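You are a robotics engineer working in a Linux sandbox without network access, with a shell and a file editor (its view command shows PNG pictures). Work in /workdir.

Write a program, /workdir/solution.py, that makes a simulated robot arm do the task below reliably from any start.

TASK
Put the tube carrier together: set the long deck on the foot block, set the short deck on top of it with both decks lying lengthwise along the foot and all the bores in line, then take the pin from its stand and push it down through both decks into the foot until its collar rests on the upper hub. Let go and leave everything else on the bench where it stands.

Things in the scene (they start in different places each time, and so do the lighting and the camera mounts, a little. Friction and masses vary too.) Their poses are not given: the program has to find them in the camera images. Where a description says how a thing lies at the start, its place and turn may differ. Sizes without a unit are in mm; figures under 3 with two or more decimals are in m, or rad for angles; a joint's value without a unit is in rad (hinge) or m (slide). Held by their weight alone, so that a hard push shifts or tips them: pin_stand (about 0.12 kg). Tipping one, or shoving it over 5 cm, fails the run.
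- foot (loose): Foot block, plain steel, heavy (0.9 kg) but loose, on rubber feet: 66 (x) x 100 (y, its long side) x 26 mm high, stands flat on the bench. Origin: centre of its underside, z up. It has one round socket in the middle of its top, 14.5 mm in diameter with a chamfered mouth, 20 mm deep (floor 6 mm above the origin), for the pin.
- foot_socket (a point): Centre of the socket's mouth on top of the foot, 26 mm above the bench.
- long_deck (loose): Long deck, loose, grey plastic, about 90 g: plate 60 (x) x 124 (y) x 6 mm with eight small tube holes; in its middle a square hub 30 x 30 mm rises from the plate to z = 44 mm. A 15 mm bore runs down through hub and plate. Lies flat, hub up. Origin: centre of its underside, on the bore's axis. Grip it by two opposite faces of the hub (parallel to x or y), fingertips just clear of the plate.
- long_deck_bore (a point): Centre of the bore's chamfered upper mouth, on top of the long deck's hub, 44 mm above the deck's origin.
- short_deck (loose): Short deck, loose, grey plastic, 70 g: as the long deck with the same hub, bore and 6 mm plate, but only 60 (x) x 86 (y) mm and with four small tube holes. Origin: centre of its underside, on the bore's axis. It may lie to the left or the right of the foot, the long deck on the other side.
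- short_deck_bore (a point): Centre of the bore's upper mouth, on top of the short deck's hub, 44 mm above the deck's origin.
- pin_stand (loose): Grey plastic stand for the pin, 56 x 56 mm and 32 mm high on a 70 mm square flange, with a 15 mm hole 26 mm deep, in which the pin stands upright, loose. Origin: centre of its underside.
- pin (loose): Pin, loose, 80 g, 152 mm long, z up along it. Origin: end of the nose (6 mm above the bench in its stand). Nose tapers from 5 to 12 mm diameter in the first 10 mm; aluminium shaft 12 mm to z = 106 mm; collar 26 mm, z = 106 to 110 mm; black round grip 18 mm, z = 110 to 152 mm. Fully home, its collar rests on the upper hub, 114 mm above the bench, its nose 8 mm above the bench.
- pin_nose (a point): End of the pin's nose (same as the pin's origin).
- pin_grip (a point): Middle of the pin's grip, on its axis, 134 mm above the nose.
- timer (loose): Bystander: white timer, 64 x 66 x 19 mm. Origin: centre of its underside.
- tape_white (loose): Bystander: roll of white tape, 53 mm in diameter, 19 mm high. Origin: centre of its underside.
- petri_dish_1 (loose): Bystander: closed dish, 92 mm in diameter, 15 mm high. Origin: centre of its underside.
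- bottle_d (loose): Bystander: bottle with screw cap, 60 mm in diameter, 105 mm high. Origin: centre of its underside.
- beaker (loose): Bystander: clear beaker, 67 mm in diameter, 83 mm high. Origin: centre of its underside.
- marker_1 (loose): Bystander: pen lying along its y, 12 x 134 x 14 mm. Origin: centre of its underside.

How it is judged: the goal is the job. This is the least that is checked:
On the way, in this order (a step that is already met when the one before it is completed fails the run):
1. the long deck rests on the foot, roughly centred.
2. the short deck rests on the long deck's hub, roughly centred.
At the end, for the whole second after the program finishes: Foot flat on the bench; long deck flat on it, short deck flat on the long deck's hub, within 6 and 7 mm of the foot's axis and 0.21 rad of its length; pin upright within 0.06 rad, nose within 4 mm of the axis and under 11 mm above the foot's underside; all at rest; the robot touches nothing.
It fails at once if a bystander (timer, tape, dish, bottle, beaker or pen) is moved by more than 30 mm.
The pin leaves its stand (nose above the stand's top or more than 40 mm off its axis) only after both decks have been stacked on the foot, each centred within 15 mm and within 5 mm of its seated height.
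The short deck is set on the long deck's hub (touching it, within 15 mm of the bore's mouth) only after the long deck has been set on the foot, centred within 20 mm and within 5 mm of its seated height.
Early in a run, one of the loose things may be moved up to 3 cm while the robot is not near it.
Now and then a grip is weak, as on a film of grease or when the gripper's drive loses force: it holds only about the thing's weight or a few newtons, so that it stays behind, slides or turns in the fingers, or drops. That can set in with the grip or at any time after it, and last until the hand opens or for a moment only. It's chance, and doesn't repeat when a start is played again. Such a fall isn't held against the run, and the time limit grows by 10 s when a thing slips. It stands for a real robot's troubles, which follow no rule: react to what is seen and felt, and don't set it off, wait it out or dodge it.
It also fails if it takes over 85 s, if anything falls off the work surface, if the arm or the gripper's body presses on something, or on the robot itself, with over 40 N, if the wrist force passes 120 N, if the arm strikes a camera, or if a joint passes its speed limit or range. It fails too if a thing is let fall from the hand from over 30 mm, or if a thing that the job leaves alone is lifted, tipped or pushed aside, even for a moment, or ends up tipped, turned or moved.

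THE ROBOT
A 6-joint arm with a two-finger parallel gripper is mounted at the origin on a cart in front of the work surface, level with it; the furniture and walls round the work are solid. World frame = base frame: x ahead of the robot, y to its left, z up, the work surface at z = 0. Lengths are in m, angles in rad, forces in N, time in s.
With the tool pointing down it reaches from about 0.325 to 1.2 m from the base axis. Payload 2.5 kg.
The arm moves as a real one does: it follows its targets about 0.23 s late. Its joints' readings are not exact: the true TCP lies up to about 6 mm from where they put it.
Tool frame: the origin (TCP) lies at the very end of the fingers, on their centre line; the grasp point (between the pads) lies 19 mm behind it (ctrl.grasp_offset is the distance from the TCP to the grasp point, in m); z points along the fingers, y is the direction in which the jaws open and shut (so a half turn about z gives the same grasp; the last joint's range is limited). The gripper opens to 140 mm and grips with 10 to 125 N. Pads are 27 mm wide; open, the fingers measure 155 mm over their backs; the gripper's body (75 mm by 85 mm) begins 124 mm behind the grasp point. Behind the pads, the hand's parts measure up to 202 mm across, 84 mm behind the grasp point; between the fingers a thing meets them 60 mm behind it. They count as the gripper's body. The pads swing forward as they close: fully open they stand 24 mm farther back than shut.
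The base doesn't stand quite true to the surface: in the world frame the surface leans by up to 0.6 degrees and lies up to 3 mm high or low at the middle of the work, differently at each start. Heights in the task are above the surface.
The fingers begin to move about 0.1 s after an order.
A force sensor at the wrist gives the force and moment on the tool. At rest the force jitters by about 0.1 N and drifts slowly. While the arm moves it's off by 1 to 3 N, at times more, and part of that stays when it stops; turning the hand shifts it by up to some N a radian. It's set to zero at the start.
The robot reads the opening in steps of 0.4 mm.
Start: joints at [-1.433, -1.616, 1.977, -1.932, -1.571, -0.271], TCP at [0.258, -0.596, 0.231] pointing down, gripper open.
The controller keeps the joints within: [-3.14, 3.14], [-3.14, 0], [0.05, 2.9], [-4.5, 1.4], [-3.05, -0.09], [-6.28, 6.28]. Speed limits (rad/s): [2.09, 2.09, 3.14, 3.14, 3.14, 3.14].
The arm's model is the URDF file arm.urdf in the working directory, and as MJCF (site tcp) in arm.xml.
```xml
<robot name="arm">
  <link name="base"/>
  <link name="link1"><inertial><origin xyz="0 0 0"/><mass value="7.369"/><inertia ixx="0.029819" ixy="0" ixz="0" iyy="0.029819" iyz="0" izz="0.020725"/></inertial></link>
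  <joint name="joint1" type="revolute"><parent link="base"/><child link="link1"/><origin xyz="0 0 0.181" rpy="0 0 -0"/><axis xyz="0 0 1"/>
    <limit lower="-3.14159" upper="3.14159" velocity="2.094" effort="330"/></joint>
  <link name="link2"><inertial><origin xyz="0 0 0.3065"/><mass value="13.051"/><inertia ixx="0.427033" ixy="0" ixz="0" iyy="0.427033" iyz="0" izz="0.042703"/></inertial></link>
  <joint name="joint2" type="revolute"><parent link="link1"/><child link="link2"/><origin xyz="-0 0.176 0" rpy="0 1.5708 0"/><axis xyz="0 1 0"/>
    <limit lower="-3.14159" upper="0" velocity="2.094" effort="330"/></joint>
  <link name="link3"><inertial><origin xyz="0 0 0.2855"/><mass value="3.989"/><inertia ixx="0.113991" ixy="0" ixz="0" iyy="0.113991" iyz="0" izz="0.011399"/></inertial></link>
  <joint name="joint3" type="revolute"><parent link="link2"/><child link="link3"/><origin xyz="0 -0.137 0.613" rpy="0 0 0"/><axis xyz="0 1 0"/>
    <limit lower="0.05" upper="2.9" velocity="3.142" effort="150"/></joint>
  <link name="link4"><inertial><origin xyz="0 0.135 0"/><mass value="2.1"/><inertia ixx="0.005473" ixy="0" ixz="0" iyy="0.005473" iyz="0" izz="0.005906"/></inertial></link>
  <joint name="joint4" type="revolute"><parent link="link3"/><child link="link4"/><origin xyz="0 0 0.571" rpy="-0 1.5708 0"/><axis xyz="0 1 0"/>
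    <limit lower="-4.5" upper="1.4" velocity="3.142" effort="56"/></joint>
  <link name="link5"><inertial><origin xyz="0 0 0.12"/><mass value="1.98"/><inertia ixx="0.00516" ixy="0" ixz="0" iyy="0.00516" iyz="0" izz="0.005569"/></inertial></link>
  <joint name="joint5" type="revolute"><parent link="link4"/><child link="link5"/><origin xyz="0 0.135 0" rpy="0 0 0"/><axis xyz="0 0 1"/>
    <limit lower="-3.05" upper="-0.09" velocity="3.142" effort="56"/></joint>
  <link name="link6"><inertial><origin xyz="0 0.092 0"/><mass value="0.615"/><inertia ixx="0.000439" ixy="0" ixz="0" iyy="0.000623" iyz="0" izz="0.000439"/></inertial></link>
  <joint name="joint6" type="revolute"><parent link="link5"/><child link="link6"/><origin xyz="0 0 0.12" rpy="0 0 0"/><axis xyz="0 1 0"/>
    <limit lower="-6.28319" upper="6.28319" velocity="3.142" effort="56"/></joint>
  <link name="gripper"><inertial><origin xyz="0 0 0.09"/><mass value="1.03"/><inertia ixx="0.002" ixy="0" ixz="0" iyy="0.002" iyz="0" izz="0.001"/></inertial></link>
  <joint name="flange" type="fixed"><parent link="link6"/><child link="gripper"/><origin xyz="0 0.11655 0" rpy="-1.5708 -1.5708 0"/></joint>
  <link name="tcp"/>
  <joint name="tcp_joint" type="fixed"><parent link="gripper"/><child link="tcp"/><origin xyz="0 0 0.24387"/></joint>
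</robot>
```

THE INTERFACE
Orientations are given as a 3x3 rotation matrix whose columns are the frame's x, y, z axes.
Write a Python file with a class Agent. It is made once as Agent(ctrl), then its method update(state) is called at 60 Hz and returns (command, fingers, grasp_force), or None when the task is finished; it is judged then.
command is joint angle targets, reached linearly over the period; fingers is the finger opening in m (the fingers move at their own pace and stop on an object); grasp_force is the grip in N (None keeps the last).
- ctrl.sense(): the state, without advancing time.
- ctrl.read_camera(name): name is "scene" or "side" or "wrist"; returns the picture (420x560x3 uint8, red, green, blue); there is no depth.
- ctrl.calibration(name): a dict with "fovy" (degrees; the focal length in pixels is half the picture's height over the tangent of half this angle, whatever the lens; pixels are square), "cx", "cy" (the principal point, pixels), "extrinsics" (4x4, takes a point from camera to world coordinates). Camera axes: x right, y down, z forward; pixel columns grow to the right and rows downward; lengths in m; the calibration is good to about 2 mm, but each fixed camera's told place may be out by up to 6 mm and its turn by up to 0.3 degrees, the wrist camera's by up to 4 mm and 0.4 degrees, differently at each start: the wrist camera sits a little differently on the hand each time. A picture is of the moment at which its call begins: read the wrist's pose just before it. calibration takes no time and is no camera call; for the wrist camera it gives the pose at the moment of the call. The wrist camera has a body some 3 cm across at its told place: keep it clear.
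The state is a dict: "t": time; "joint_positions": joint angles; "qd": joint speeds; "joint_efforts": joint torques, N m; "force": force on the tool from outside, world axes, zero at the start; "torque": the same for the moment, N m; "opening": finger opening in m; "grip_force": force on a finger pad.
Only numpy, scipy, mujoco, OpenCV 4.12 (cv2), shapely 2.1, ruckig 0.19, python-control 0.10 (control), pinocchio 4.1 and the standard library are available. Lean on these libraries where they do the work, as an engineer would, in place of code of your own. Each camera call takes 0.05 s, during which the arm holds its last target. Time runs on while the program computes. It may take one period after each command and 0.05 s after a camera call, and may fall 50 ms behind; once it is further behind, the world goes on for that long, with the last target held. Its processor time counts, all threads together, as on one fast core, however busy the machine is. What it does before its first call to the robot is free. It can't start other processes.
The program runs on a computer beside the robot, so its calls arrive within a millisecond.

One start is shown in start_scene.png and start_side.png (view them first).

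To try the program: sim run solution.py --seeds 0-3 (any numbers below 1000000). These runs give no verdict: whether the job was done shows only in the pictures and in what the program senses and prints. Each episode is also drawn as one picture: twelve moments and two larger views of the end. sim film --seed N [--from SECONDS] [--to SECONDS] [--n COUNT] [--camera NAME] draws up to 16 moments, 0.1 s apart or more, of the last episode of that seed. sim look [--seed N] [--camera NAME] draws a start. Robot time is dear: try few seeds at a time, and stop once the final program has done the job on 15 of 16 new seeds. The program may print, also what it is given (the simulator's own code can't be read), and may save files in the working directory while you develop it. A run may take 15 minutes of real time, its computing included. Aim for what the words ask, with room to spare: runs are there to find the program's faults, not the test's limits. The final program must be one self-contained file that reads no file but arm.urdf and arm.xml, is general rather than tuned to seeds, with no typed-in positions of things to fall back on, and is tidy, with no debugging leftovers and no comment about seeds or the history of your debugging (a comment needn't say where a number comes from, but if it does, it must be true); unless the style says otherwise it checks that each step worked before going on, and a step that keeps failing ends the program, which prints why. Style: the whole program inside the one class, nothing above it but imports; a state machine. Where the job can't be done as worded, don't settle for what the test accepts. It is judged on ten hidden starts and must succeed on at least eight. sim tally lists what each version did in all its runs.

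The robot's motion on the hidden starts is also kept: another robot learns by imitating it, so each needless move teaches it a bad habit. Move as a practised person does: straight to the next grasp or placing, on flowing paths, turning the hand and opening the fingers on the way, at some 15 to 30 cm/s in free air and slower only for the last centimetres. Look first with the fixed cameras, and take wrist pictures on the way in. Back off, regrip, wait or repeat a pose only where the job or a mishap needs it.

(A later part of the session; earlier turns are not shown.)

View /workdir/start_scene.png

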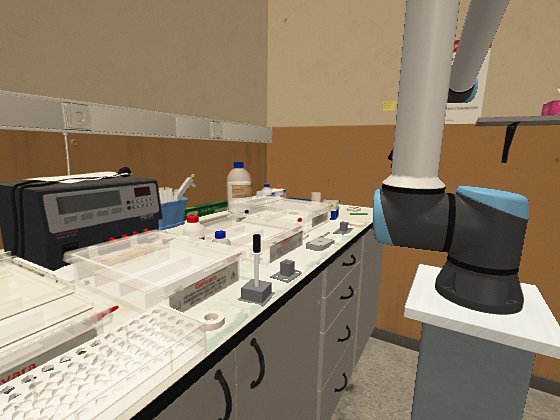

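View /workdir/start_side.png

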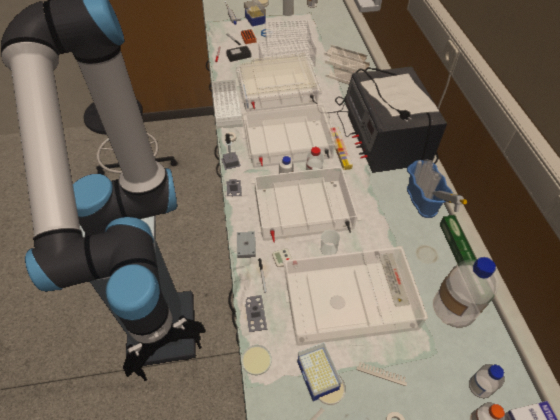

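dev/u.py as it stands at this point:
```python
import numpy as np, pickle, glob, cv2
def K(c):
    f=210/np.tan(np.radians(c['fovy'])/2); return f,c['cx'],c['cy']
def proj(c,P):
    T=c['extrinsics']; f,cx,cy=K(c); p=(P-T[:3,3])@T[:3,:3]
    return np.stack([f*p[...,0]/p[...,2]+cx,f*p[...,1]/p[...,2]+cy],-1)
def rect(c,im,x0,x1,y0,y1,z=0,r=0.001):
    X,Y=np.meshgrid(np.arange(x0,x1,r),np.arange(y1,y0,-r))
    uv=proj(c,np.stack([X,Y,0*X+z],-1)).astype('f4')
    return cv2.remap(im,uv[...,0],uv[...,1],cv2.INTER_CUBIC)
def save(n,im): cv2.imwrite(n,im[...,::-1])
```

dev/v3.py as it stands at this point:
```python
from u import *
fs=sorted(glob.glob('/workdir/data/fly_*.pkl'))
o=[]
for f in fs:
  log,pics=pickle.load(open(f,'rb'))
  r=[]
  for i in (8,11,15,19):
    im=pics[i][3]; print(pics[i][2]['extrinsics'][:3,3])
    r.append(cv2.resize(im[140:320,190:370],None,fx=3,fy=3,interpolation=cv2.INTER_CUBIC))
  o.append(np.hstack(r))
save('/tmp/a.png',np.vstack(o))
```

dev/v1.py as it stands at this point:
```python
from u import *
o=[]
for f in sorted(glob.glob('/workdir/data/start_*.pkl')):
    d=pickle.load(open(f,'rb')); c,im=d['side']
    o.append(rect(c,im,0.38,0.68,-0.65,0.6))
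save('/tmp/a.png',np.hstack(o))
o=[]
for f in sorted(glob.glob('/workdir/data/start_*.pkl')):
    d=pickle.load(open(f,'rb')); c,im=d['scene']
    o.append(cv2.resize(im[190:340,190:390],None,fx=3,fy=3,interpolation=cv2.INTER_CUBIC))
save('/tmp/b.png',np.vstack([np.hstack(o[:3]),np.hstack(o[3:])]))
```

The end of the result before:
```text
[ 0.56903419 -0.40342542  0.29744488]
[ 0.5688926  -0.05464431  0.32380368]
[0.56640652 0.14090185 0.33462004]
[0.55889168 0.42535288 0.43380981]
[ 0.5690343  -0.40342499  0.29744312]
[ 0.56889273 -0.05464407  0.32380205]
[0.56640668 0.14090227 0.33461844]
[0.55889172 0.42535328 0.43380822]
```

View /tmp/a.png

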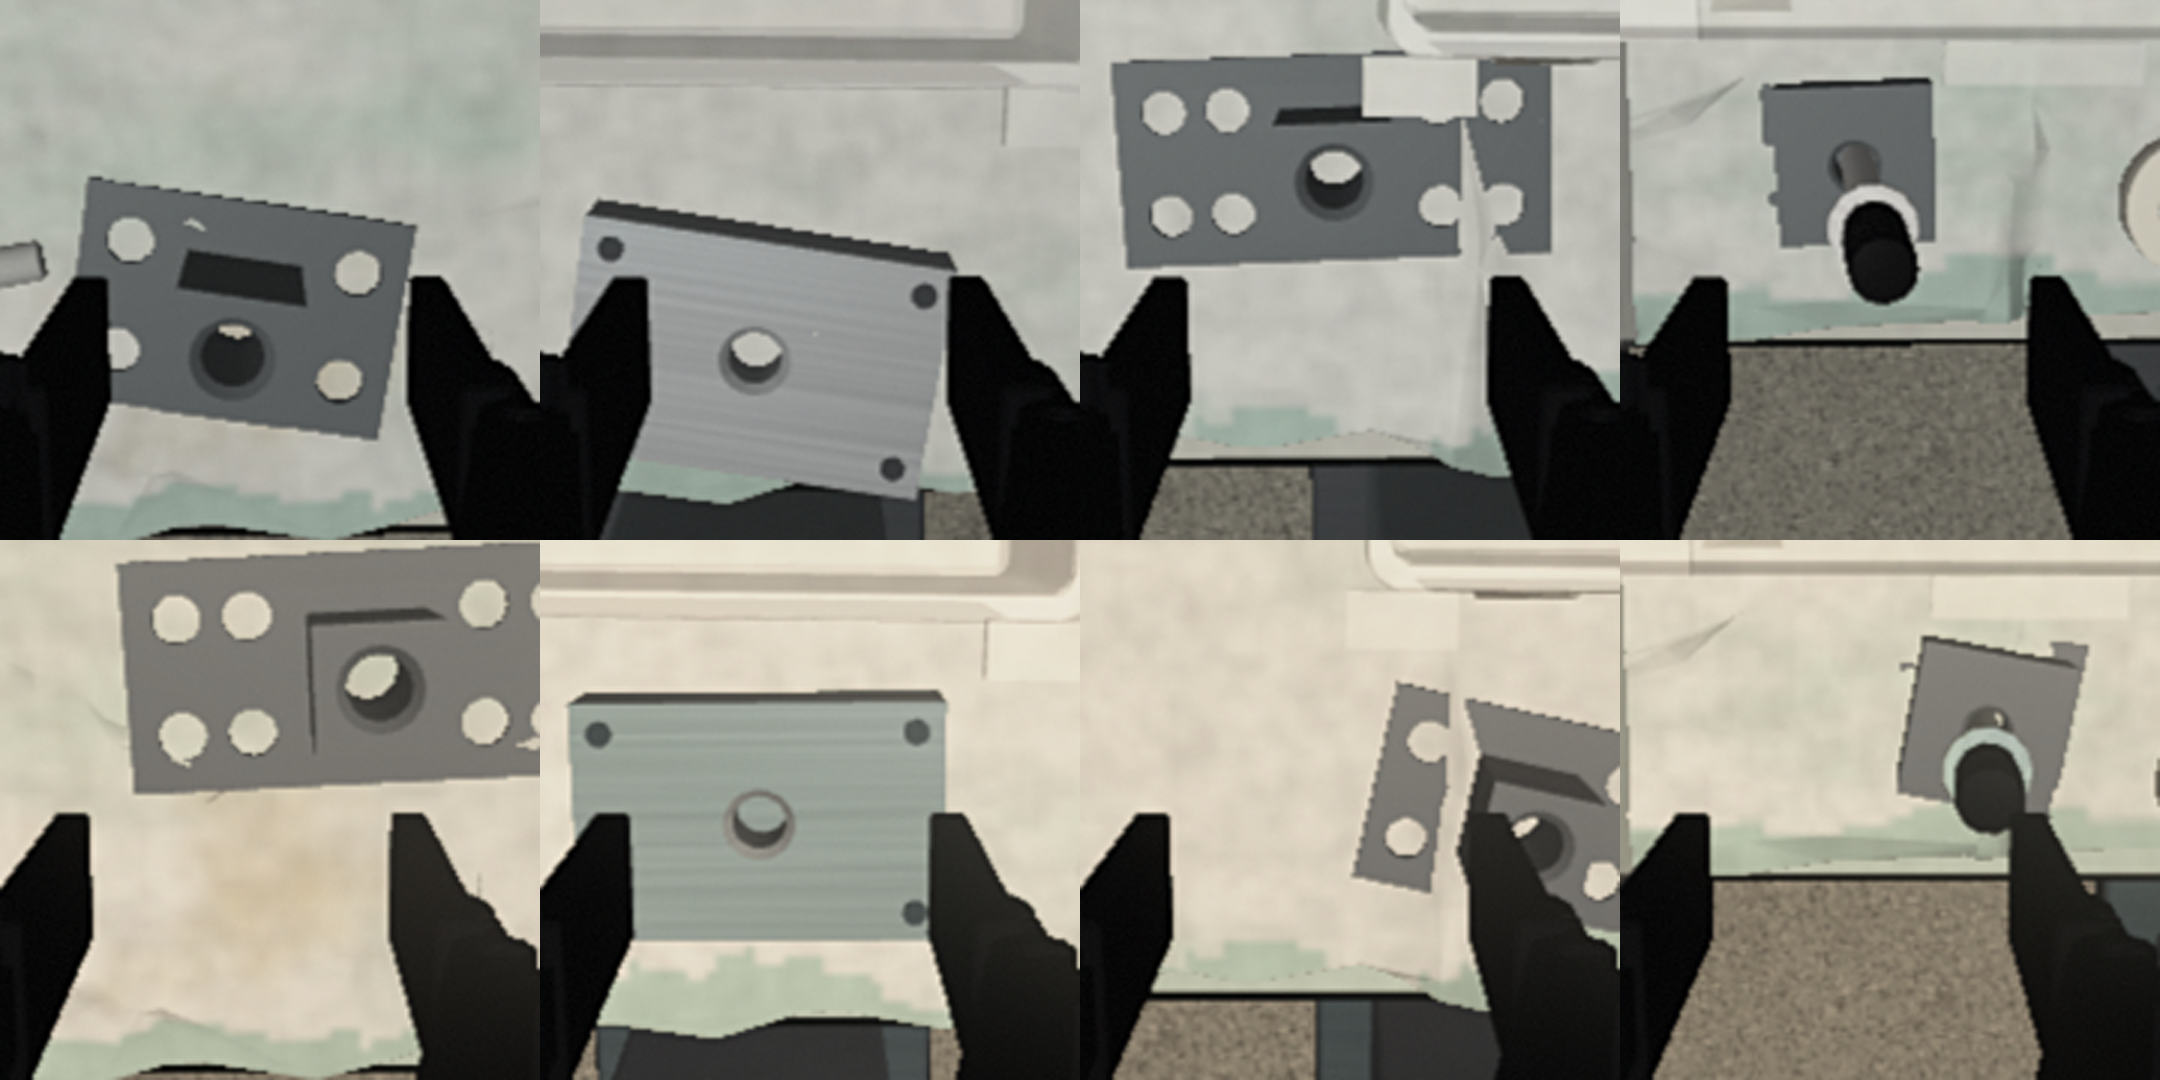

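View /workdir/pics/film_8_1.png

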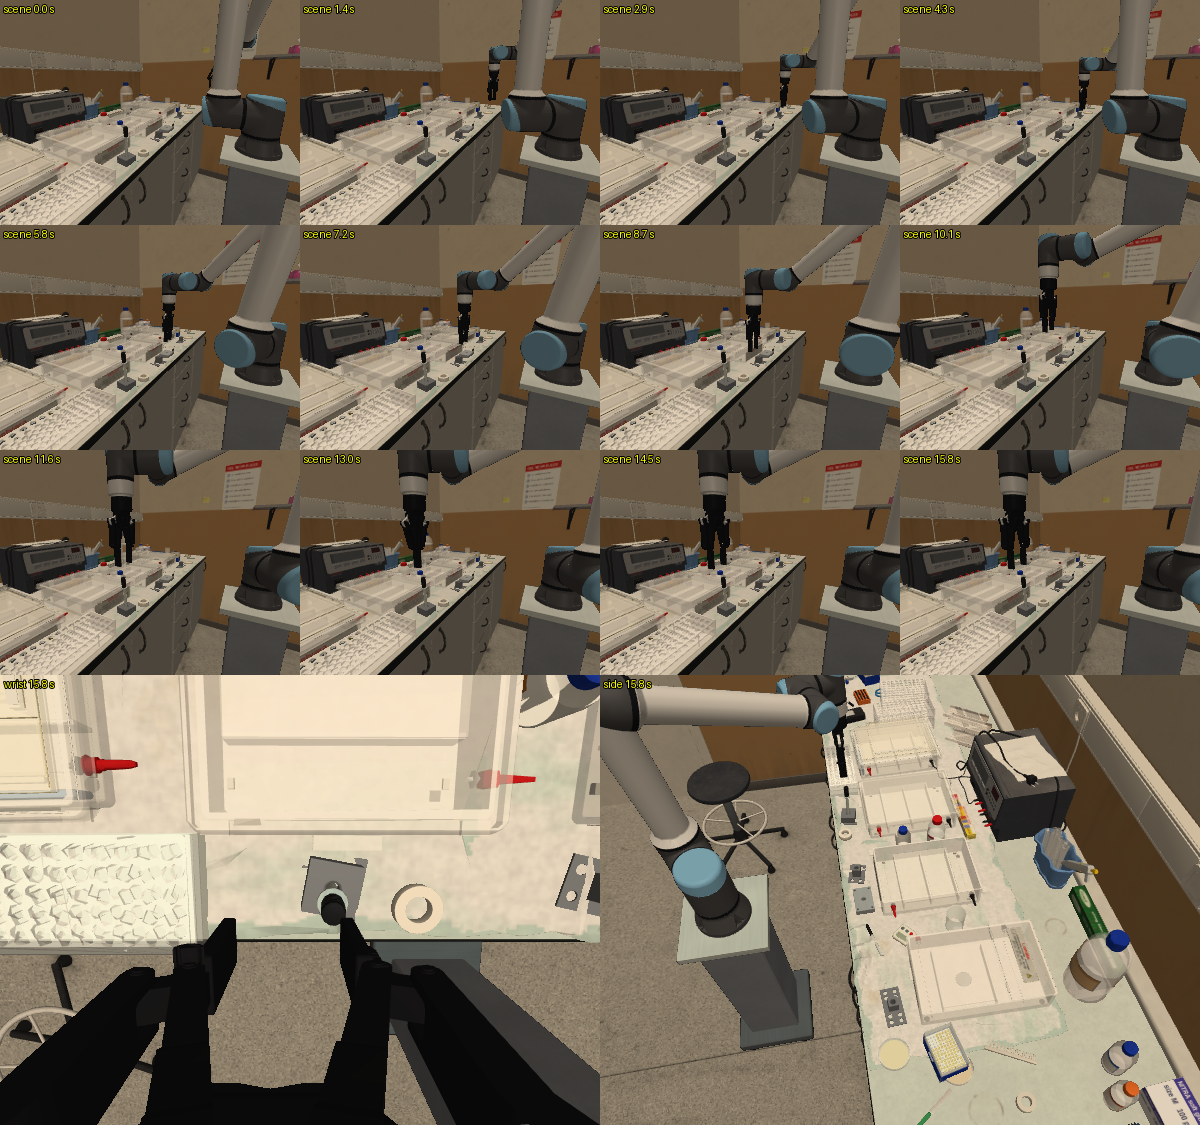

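```bash
cd /workdir; cat > dev/v4.py <<'E'
from u import *
import matplotlib; matplotlib.use('Agg'); import matplotlib.pyplot as plt
fs=sorted(glob.glob('/workdir/data/fly_*.pkl'))
P=[pickle.load(open(f,'rb'))[1] for f in fs]
def ray(c,uv,z):
    f,cx,cy=K(c);T=c['extrinsics'];d=T[:3,:3]@[(uv[0]-cx)/f,(uv[1]-cy)/f,1];return T[:3,3]+d*(z-T[2,3])/d[2]
from scipy.optimize import least_squares
from scipy.spatial.transform import Rotation as Ro
def px(u,v,col,row): return np.array([190+(u-540*col-1)/3,140+(v-540*row-1)/3])
def meas(c,corners,hx,hy,pts):
    M=np.array([[hx,hy,0],[hx,-hy,0],[-hx,-hy,0],[-hx,hy,0]])[:len(corners)]
    r=least_squares(lambda x:(proj(c,Ro.from_euler('z',x[3]).apply(M)+x[:3])-corners).ravel(),[*ray(c,np.mean(corners,0),0),0])
    print(r.x,np.abs(r.fun).max()); return r.x
f,a=plt.subplots(2,3,figsize=(21,16))
for k,(s,i,col,cs,hx,hy,dz) in enumerate([(0,8,0,[(90,177),(417,226),(378,440)],.03,.043,.038),(0,15,2,[(1111,63),(1553,49),(1552,253),(1127,269)],.03,.062,.038),(1,11,1,[(569,704),(947,701)],.033,.05,0)]):
    c,im=P[s][i][2:]; x=meas(c,np.array([px(*u,col,s) for u in cs]),hx,hy,0)
    for j,(z,ex) in enumerate(((0,.066),(dz,.02))):
        X,Y=np.meshgrid(np.linspace(-ex,ex,600),np.linspace(ex,-ex,600))
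        uv=proj(c,Ro.from_euler('z',x[3]).apply(np.stack([X,Y,0*X+z],-1).reshape(-1,3))+x[:3]).reshape(600,600,2).astype('f4')
        a[j,k].imshow(cv2.remap(im,uv[...,0],uv[...,1],cv2.INTER_CUBIC),extent=np.array([-ex,ex,-ex,ex])*1e3); a[j,k].grid(alpha=.4); a[j,k].minorticks_on()
plt.tight_layout();plt.savefig('/tmp/a.png',dpi=90)
E
python dev/v4.py
```

View /tmp/a.png

```text
[ 0.48371284 -0.39431933  0.00898786 -0.15292555] 0.11812969448948252
[0.51627146 0.14553821 0.01392301 0.03394366] 0.640620131408042
[ 0.48937448 -0.04069116  0.02784502  0.00766772] 8.526512829121202e-14
```

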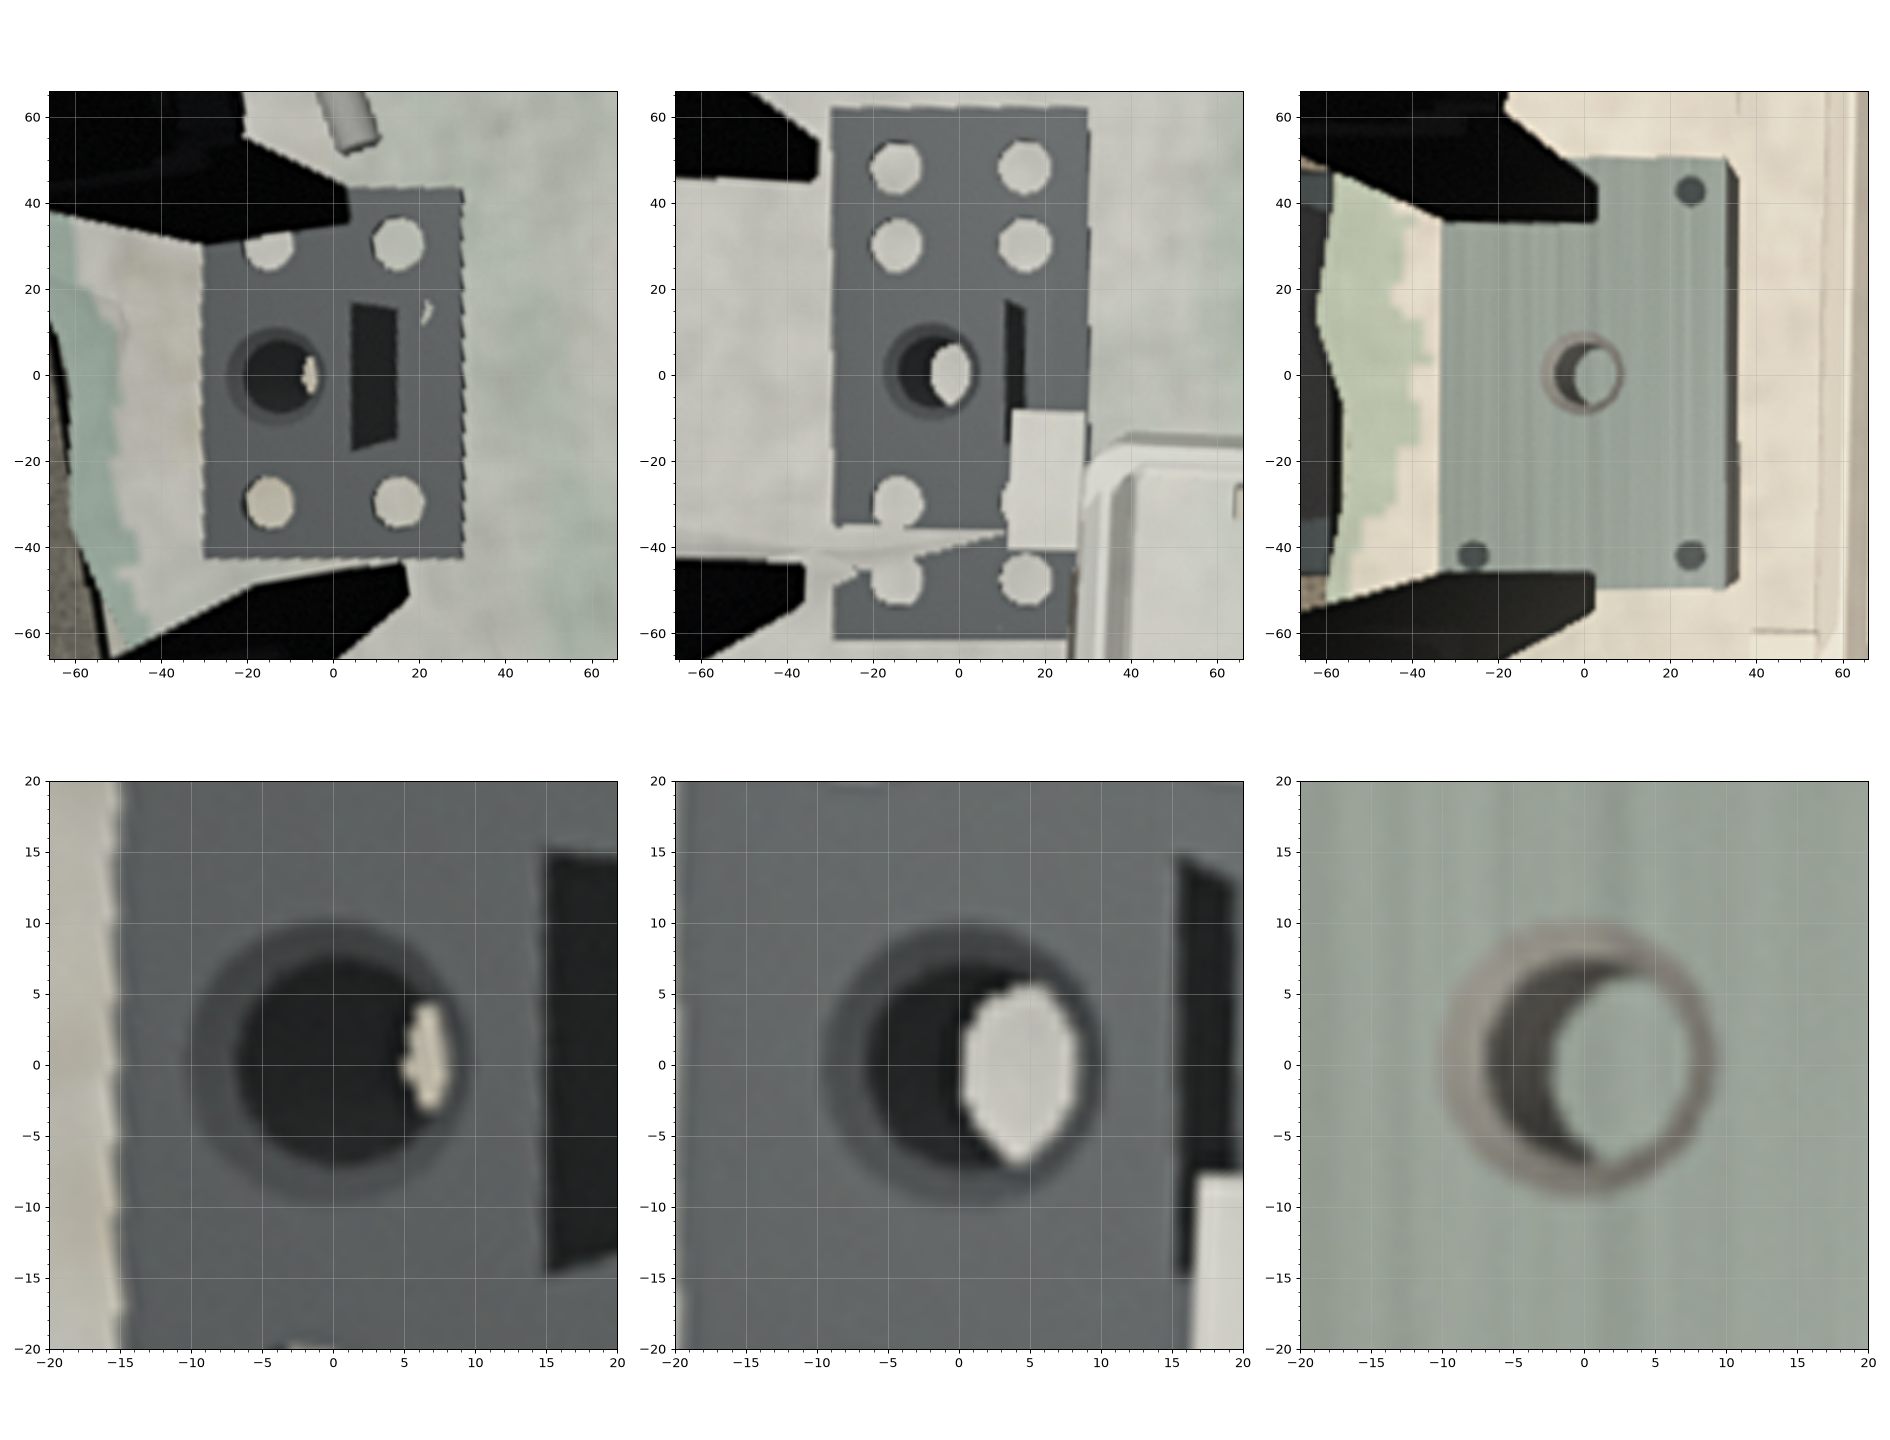

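```bash
cd /workdir; cat > dev/vis.py <<'E'
from types import SimpleNamespace

import cv2
import numpy as np
import shapely
from scipy.spatial.transform import Rotation


class Agent:
    UP = np.array([0.0, 0.0, 1.0])
    PAPER = 0.004

    def __init__(self):
        self.models = self.build_models()

    # ------------------------------------------------------------ part models

    @staticmethod
    def pose(position, yaw=0.0, tilt=(0.0, 0.0)):
        """4x4 pose: turned by yaw about z, then tilted about the horizontal axes."""
        matrix = np.eye(4)
        turn = Rotation.from_rotvec([*tilt, 0.0]) * Rotation.from_rotvec([0.0, 0.0, yaw])
        matrix[:3, :3] = turn.as_matrix()
        matrix[:3, 3] = position
        return matrix

    @staticmethod
    def apply(pose, points):
        return points @ pose[:3, :3].T + pose[:3, 3]

    def prism(self, outline, low, high, edges, sign=1.0):
        """Edge samples of an upright prism (mm; a clockwise outline makes it a hole).

        A row holds: point, tangent, direction to the brighter side, normal of a face that
        must look at the camera, and normal of a face that must look away from it.
        """
        corners = np.c_[outline, np.zeros(len(outline))]
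        sides = np.roll(corners, -1, axis=0) - corners
        lengths = np.linalg.norm(sides, axis=1)
        normals = np.cross(sides / lengths[:, None], self.UP)
        up, none, rows = self.UP, np.zeros(3), []
        for i, (corner, side, normal) in enumerate(zip(corners, sides, normals)):
            along, before = side / lengths[i], normals[i - 1]
            count = max(1, round(lengths[i] / 4))
            for point in corner + np.outer((np.arange(count) + 0.5) / count, side):
                top, bottom = point + high * up, point + low * up
                kinds = {"rim": (top, along, sign * normal, none, none),
                         "far rim": (top, along, normal, none, normal),
                         "near rim": (top, along, up, normal, none),
                         "base": (bottom, along, -up, normal, none)}
                rows += [np.concatenate(kinds[kind]) for kind in edges if kind in kinds]
            if "flank" in edges:
                for height in np.arange(high - 3, low + 1, -6):
                    point = corner + height * up
                    rows.append(np.concatenate((point, up, before, normal, before)))
                    rows.append(np.concatenate((point, up, normal, before, normal)))
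        rows = np.array(rows)
        rows[:, :3] *= 1e-3
        return SimpleNamespace(rows=rows, hull=np.r_[corners + low * up, corners + high * up] * 1e-3)

    def build_models(self):
        """Each part as layers from the top down; a layer is a solid and the marks on it."""
        def box(x, y):
            return np.array([[x, -y], [x, y], [-x, y], [-x, -y]], float)

        def ring(radius, count, x=0.0, y=0.0):
            angles = np.arange(count) * 2 * np.pi / count
            outer = radius / np.cos(np.pi / count)
            return np.c_[x + outer * np.cos(angles), y + outer * np.sin(angles)]

        def deck(half_length, hole_rows):
            hub = [self.prism(box(15, 15), 6, 44, solid),
                   self.prism(ring(10, 20), 44, 44, ["rim"]),
                   self.prism(ring(7.5, 28)[::-1], 0, 41.5, ["near rim"])]
            holes = [self.prism(ring(5.9, 8, x, side * y)[::-1], 0, 6, ["far rim", "base"])
                     for x in (-15, 15) for y in hole_rows for side in (-1, 1)]
            return [hub, [self.prism(box(30, half_length), 0, 6, ["far rim", "base"])] + holes]

        solid = ["far rim", "near rim", "base", "flank"]
        foot = [[self.prism(box(33, 50), 0, 26, solid),
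                 self.prism(ring(7.25, 32)[::-1], 6, 23.5, ["near rim", "base"])]
                + [self.prism(ring(3.5, 8, *bolt), 26, 26, ["rim"]) for bolt in box(25, 42)]]
        def pin(base):
            return [[self.prism(ring(9, 24), base + 110, base + 152, ["far rim", "base", "flank"])],
                    [self.prism(ring(13, 24), base + 106, base + 110, ["rim"], sign=-1.0)],
                    [self.prism(ring(6, 24), base + 10, base + 106, ["base", "flank"])]]
        stand = pin(6) + [[self.prism(box(28, 28), 0, 32, solid)]]
        layers = {"foot": foot, "long deck": deck(62, (30, 48)), "short deck": deck(43, (30,)),
                  "stand": stand, "pin": pin(0)}
        models = {}
        for name, part in layers.items():
            rows = [np.vstack([piece.rows for piece in layer]) for layer in part]
            models[name] = SimpleNamespace(
                rows=np.vstack(rows), hulls=[layer[0].hull for layer in part],
                layer=np.repeat(np.arange(len(rows)), [len(block) for block in rows]))
        return models

    def view(self, calibration, picture):
        focal = picture.shape[0] / 2 / np.tan(np.radians(calibration["fovy"]) / 2)
        return SimpleNamespace(
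            grey=cv2.cvtColor(picture, cv2.COLOR_RGB2GRAY).astype(np.float32), focal=focal,
            centre=np.array([calibration["cx"], calibration["cy"]]), hidden=[],
            axes=calibration["extrinsics"][:3, :3], eye=calibration["extrinsics"][:3, 3])

    @staticmethod
    def project(view, points):
        local = (points - view.eye) @ view.axes
        return view.centre + view.focal * local[..., :2] / np.maximum(local[..., 2:], 0.02)

    def shadow(self, view, points):
        """The patch of the picture that a convex solid covers."""
        return shapely.convex_hull(shapely.linestrings(self.project(view, points)))

    def edges(self, name, pose, view, chart=None):
        """The part's visible edge samples: world points, image points, normals to the bright side."""
        model = self.models[name]
        rays = (view.eye - pose[:3, 3]) @ pose[:3, :3] - model.rows[:, :3]
        facing = ((np.einsum("ij,ij->i", rays, model.rows[:, 9:12]) >= 0)
                  & (np.einsum("ij,ij->i", rays, model.rows[:, 12:15]) <= 0))
        rows, layer = model.rows[facing], model.layer[facing]
        if pose[2, 3] < 0.015 and pose[2, 2] > 0.99:
            rows[:, 2] = np.maximum(rows[:, 2], self.PAPER)
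        points = self.apply(pose, rows[:, :3])
        pixels = self.project(view, points)
        seen = np.all((pixels > 3) & (pixels < np.array(view.grey.shape[::-1]) - 4), axis=1)
        for index, hull in enumerate(model.hulls[:-1]):
            patch = self.shadow(view, self.apply(pose, hull))
            seen &= (layer <= index) | ~shapely.contains_xy(patch, pixels)
        for patch in view.hidden:
            seen &= ~shapely.contains_xy(patch, pixels)
        rows, points = rows[seen], points[seen]
        steps = 1e-4 * np.stack([0 * points, rows[:, 3:6], rows[:, 6:9]]) @ pose[:3, :3].T
        spots, ahead, bright = (chart or self.project)(view, points + steps)
        normals = (ahead - spots)[:, ::-1] * [1, -1]
        normals *= np.sign(np.einsum("ij,ij->i", normals, bright - spots))[:, None]
        normals /= np.linalg.norm(normals, axis=1, keepdims=True) + 1e-12
        return points, spots, normals

    def edge_map(self, view, low, high, height, cell):
        """Edge strength in 16 directions, with the picture laid flat on a level plane."""
        x, y = np.meshgrid(np.arange(low[0], high[0], cell), np.arange(low[1], high[1], cell), indexing="ij")
        pixels = self.project(view, np.dstack([x, y, np.full_like(x, height)])).astype(np.float32)
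        flat = cv2.remap(view.grey, pixels, None, cv2.INTER_LINEAR, borderMode=cv2.BORDER_REPLICATE)
        flat = cv2.GaussianBlur(np.log(flat + 30), (0, 0), 0.6)
        slope = np.stack([cv2.Sobel(flat, -1, 0, 1), cv2.Sobel(flat, -1, 1, 0)]).reshape(2, -1) / 8
        size = np.hypot(*slope) + 1e-6
        angles = np.arange(16, dtype=np.float32) * np.pi / 8
        cosine = np.c_[np.cos(angles), np.sin(angles)] @ (slope / size)
        strength = 100 * cosine * cosine * cosine * (size / (size + 0.05))
        return SimpleNamespace(strength=strength.astype(np.int8).reshape(16, *x.shape),
                               low=np.asarray(low), height=height, cell=cell)

    def match(self, name, guesses, view, field, reach):
        """Slide each guessed pose over an edge map; the best (score, pose)."""
        def chart(_, points):
            rays = points - view.eye
            flat = view.eye[:2] + rays[..., :2] * (field.height - view.eye[2]) / rays[..., 2:]
            return (flat - field.low) / field.cell

        span = np.round(np.ones(2) * reach / field.cell).astype(int)
        windows = np.lib.stride_tricks.sliding_window_view(field.strength, 2 * span + 1, axis=(1, 2))
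        best = (0.0, guesses[0])
        for guess in guesses:
            points, spots, normals = self.edges(name, guess, view, chart)
            corner = np.round(spots).astype(int) - span
            inside = np.all((corner >= 0) & (corner < windows.shape[1:3]), axis=1)
            if inside.sum() < 30:
                continue
            heading = np.round(np.arctan2(normals[:, 1], normals[:, 0]) * 8 / np.pi).astype(int) % 16
            votes = windows[heading[inside], corner[inside, 0], corner[inside, 1]].sum(axis=0, dtype=np.int16)
            score = votes.max() / (100 * (inside.sum() + 20))
            if score > best[0]:
                shift = np.array(np.unravel_index(votes.argmax(), votes.shape)) - span
                found = guess.copy()
                found[:2, 3] += shift * field.cell
                best = (score, found)
        return best

    def refine(self, name, pose, view, slack, ranges=(5, 3, 2, 2)):
        """Fit the model to the picture's edges; the pose, the share of edges found, covariance."""
        pose, moved = pose.copy(), np.zeros(7)
        prior = np.diag(1 / np.r_[slack, 0.3] ** 2)
        for reach in ranges:
            points, pixels, normals = self.edges(name, pose, view)
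            if len(points) < 30:
                return pose, 0.0, None
            offsets = np.arange(-reach - 1, reach + 1.1, 0.5)
            lines = (pixels[:, None] + offsets[:, None] * normals[:, None]).astype(np.float32)
            profile = cv2.remap(view.grey, lines, None, cv2.INTER_CUBIC, borderMode=cv2.BORDER_REPLICATE)
            rise = profile[:, 2:] - profile[:, :-2]
            left, middle, right = rise[:, :-2], rise[:, 1:-1], rise[:, 2:]
            peak = (middle >= left) & (middle > right) & (middle > 3 + 0.03 * profile[:, 2:-2])
            merit = peak * np.sqrt(np.abs(middle)) / (1 + (offsets[2:-2] / reach) ** 2)
            at = np.arange(len(points)), merit.argmax(axis=1)
            found = peak[at]
            curve = np.minimum(left[at] - 2 * middle[at] + right[at], -1e-3)
            gap = offsets[2:-2][at[1]] + 0.25 * (left[at] - right[at]) / curve
            local = (points - view.eye) @ view.axes
            pull = np.c_[normals, -np.einsum("ij,ij->i", normals, local[:, :2]) / local[:, 2]]
            pull = (pull * view.focal / local[:, 2:]) @ view.axes.T
            jacobian = np.c_[pull, np.cross(points - pose[:3, 3], pull), np.ones(len(points))]
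            step = np.r_[np.zeros(6), moved[6]]
            moved[6] = 0.0
            for scale in reach * np.array([0.6, 0.4, 0.25, 0.2]):
                weight = found / (1 + ((gap - jacobian @ step) / scale) ** 2) ** 2
                normal = (jacobian.T * weight) @ jacobian + prior
                step = np.linalg.solve(normal, (jacobian.T * weight) @ gap - prior @ moved)
            moved += step
            pose[:3, 3] += step[:3]
            pose[:3, :3] = Rotation.from_rotvec(step[3:6]).as_matrix() @ pose[:3, :3]
        share = np.mean(found & (np.abs(gap - jacobian @ step) < 0.8))
        return pose, share, np.linalg.inv(normal)[:6, :6]
E
cat > dev/t1.py <<'E'
from u import *
import time, vis
A=vis.Agent()
names=['foot','long deck','short deck','stand']
def survey(v):
    F=A.edge_map(v,(0.28,-0.75),(0.78,0.85),0.02,0.003)
    out={}
    for n in names:
        out[n]=[]
        for y in np.arange(-.5,.51,.2):
            yaws=np.radians(np.arange(-90,90,10) if n!='stand' else np.arange(-45,45,15))
            out[n].append(A.match(n,[A.pose((.52,y,0),a) for a in yaws],v,F,np.array([.11,.1])))
    return out
def draw(im,n,p,v,s,off=(0,0)):
    _,px,nn=A.edges(n,p,v)
    for q in px: cv2.circle(im,tuple(np.round((q-off+.5)*s-.5).astype(int)),1,(255,0,0),-1)
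if __name__=='__main__':
  o=[]
  for f in sorted(glob.glob('/workdir/data/start_*.pkl')):
    d=pickle.load(open(f,'rb')); v=A.view(*d['side']); t=time.process_time(); r=survey(v); print(time.process_time()-t)
    im=cv2.resize(d['side'][1][110:370,200:300],None,fx=4,fy=4,interpolation=cv2.INTER_CUBIC)
    for n in names:
        r[n].sort(key=lambda a:-a[0])
        print(n,[(round(float(s),2),np.round(p[:2,3],3).tolist(),round(np.degrees(np.arctan2(p[1,0],p[0,0])))) for s,p in r[n][:3]])
        draw(im,n,r[n][0][1],v,4,(200,110))
    o.append(im)
  save('/tmp/a.png',np.hstack(o))
E
python dev/t1.py
```

View /tmp/a.png

```text
0.8459878920000001
foot [(0.34, [0.49, -0.043], 0), (0.22, [0.532, -0.425], 0), (0.18, [0.46, 0.39], 80)]
long deck [(0.46, [0.535, -0.431], 0), (0.29, [0.484, 0.088], -10), (0.22, [0.49, 0.416], -10)]
short deck [(0.44, [0.484, 0.088], -10), (0.38, [0.535, -0.431], 0), (0.24, [0.487, 0.39], -10)]
stand [(0.34, [0.487, 0.387], -15), (0.22, [0.415, -0.482], 0), (0.18, [0.409, -0.399], 30)]
0.758039954
foot [(0.32, [0.478, -0.136], 0), (0.28, [0.505, -0.399], -10), (0.27, [0.502, -0.401], -10)]
long deck [(0.5, [0.502, -0.407], -10), (0.3, [0.475, 0.052], -10), (0.26, [0.502, -0.399], -10)]
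short deck [(0.43, [0.502, -0.407], -10), (0.4, [0.475, 0.052], -10), (0.25, [0.508, -0.384], -10)]
stand [(0.34, [0.49, 0.434], -15), (0.21, [0.505, -0.39], -15), (0.2, [0.496, -0.44], -15)]
0.777505304
foot [(0.29, [0.478, -0.076], -10), (0.24, [0.454, 0.384], -60), (0.21, [0.481, 0.416], 20)]
long deck [(0.39, [0.49, -0.339], -10), (0.34, [0.49, 0.127], -20), (0.2, [0.475, 0.431], 20)]
short deck [(0.47, [0.49, 0.127], -20), (0.37, [0.49, -0.339], -10), (0.22, [0.484, 0.404], 20)]
stand [(0.43, [0.481, 0.399], 30), (0.37, [0.481, 0.401], 30), (0.2, [0.421, -0.479], 0)]
0.7299544030000003
foot [(0.29, [0.463, -0.028], -10), (0.24, [0.478, -0.401], -10), (0.2, [0.499, 0.133], 0)]
long deck [(0.45, [0.502, 0.142], 0), (0.35, [0.481, -0.384], -10), (0.24, [0.478, -0.407], -10)]
short deck [(0.49, [0.481, -0.384], -10), (0.39, [0.499, 0.142], 0), (0.23, [0.478, -0.407], -10)]
stand [(0.32, [0.49, 0.449], 0), (0.19, [0.481, -0.372], -15), (0.18, [0.478, -0.401], -15)]
0.669178338
foot [(0.32, [0.481, -0.091], -10), (0.21, [0.526, -0.372], 0), (0.18, [0.502, 0.446], -80)]
long deck [(0.51, [0.526, -0.378], 0), (0.31, [0.463, 0.213], -10), (0.24, [0.526, -0.401], 0)]
short deck [(0.45, [0.463, 0.213], -10), (0.42, [0.526, -0.378], 0), (0.28, [0.526, -0.401], 0)]
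stand [(0.35, [0.478, 0.434], 15), (0.22, [0.526, -0.363], 0), (0.19, [0.523, -0.41], 0)]
0.7652544910000003
foot [(0.33, [0.466, 0.025], 0), (0.18, [0.484, 0.425], 0), (0.18, [0.487, -0.342], 0)]
long deck [(0.38, [0.493, 0.175], -10), (0.34, [0.487, -0.348], 0), (0.21, [0.49, 0.437], -10)]
short deck [(0.47, [0.487, -0.351], 0), (0.39, [0.493, 0.172], -20), (0.23, [0.484, 0.39], -10)]
stand [(0.37, [0.484, 0.399], -15), (0.35, [0.484, 0.401], -15), (0.19, [0.415, -0.488], 0)]
```

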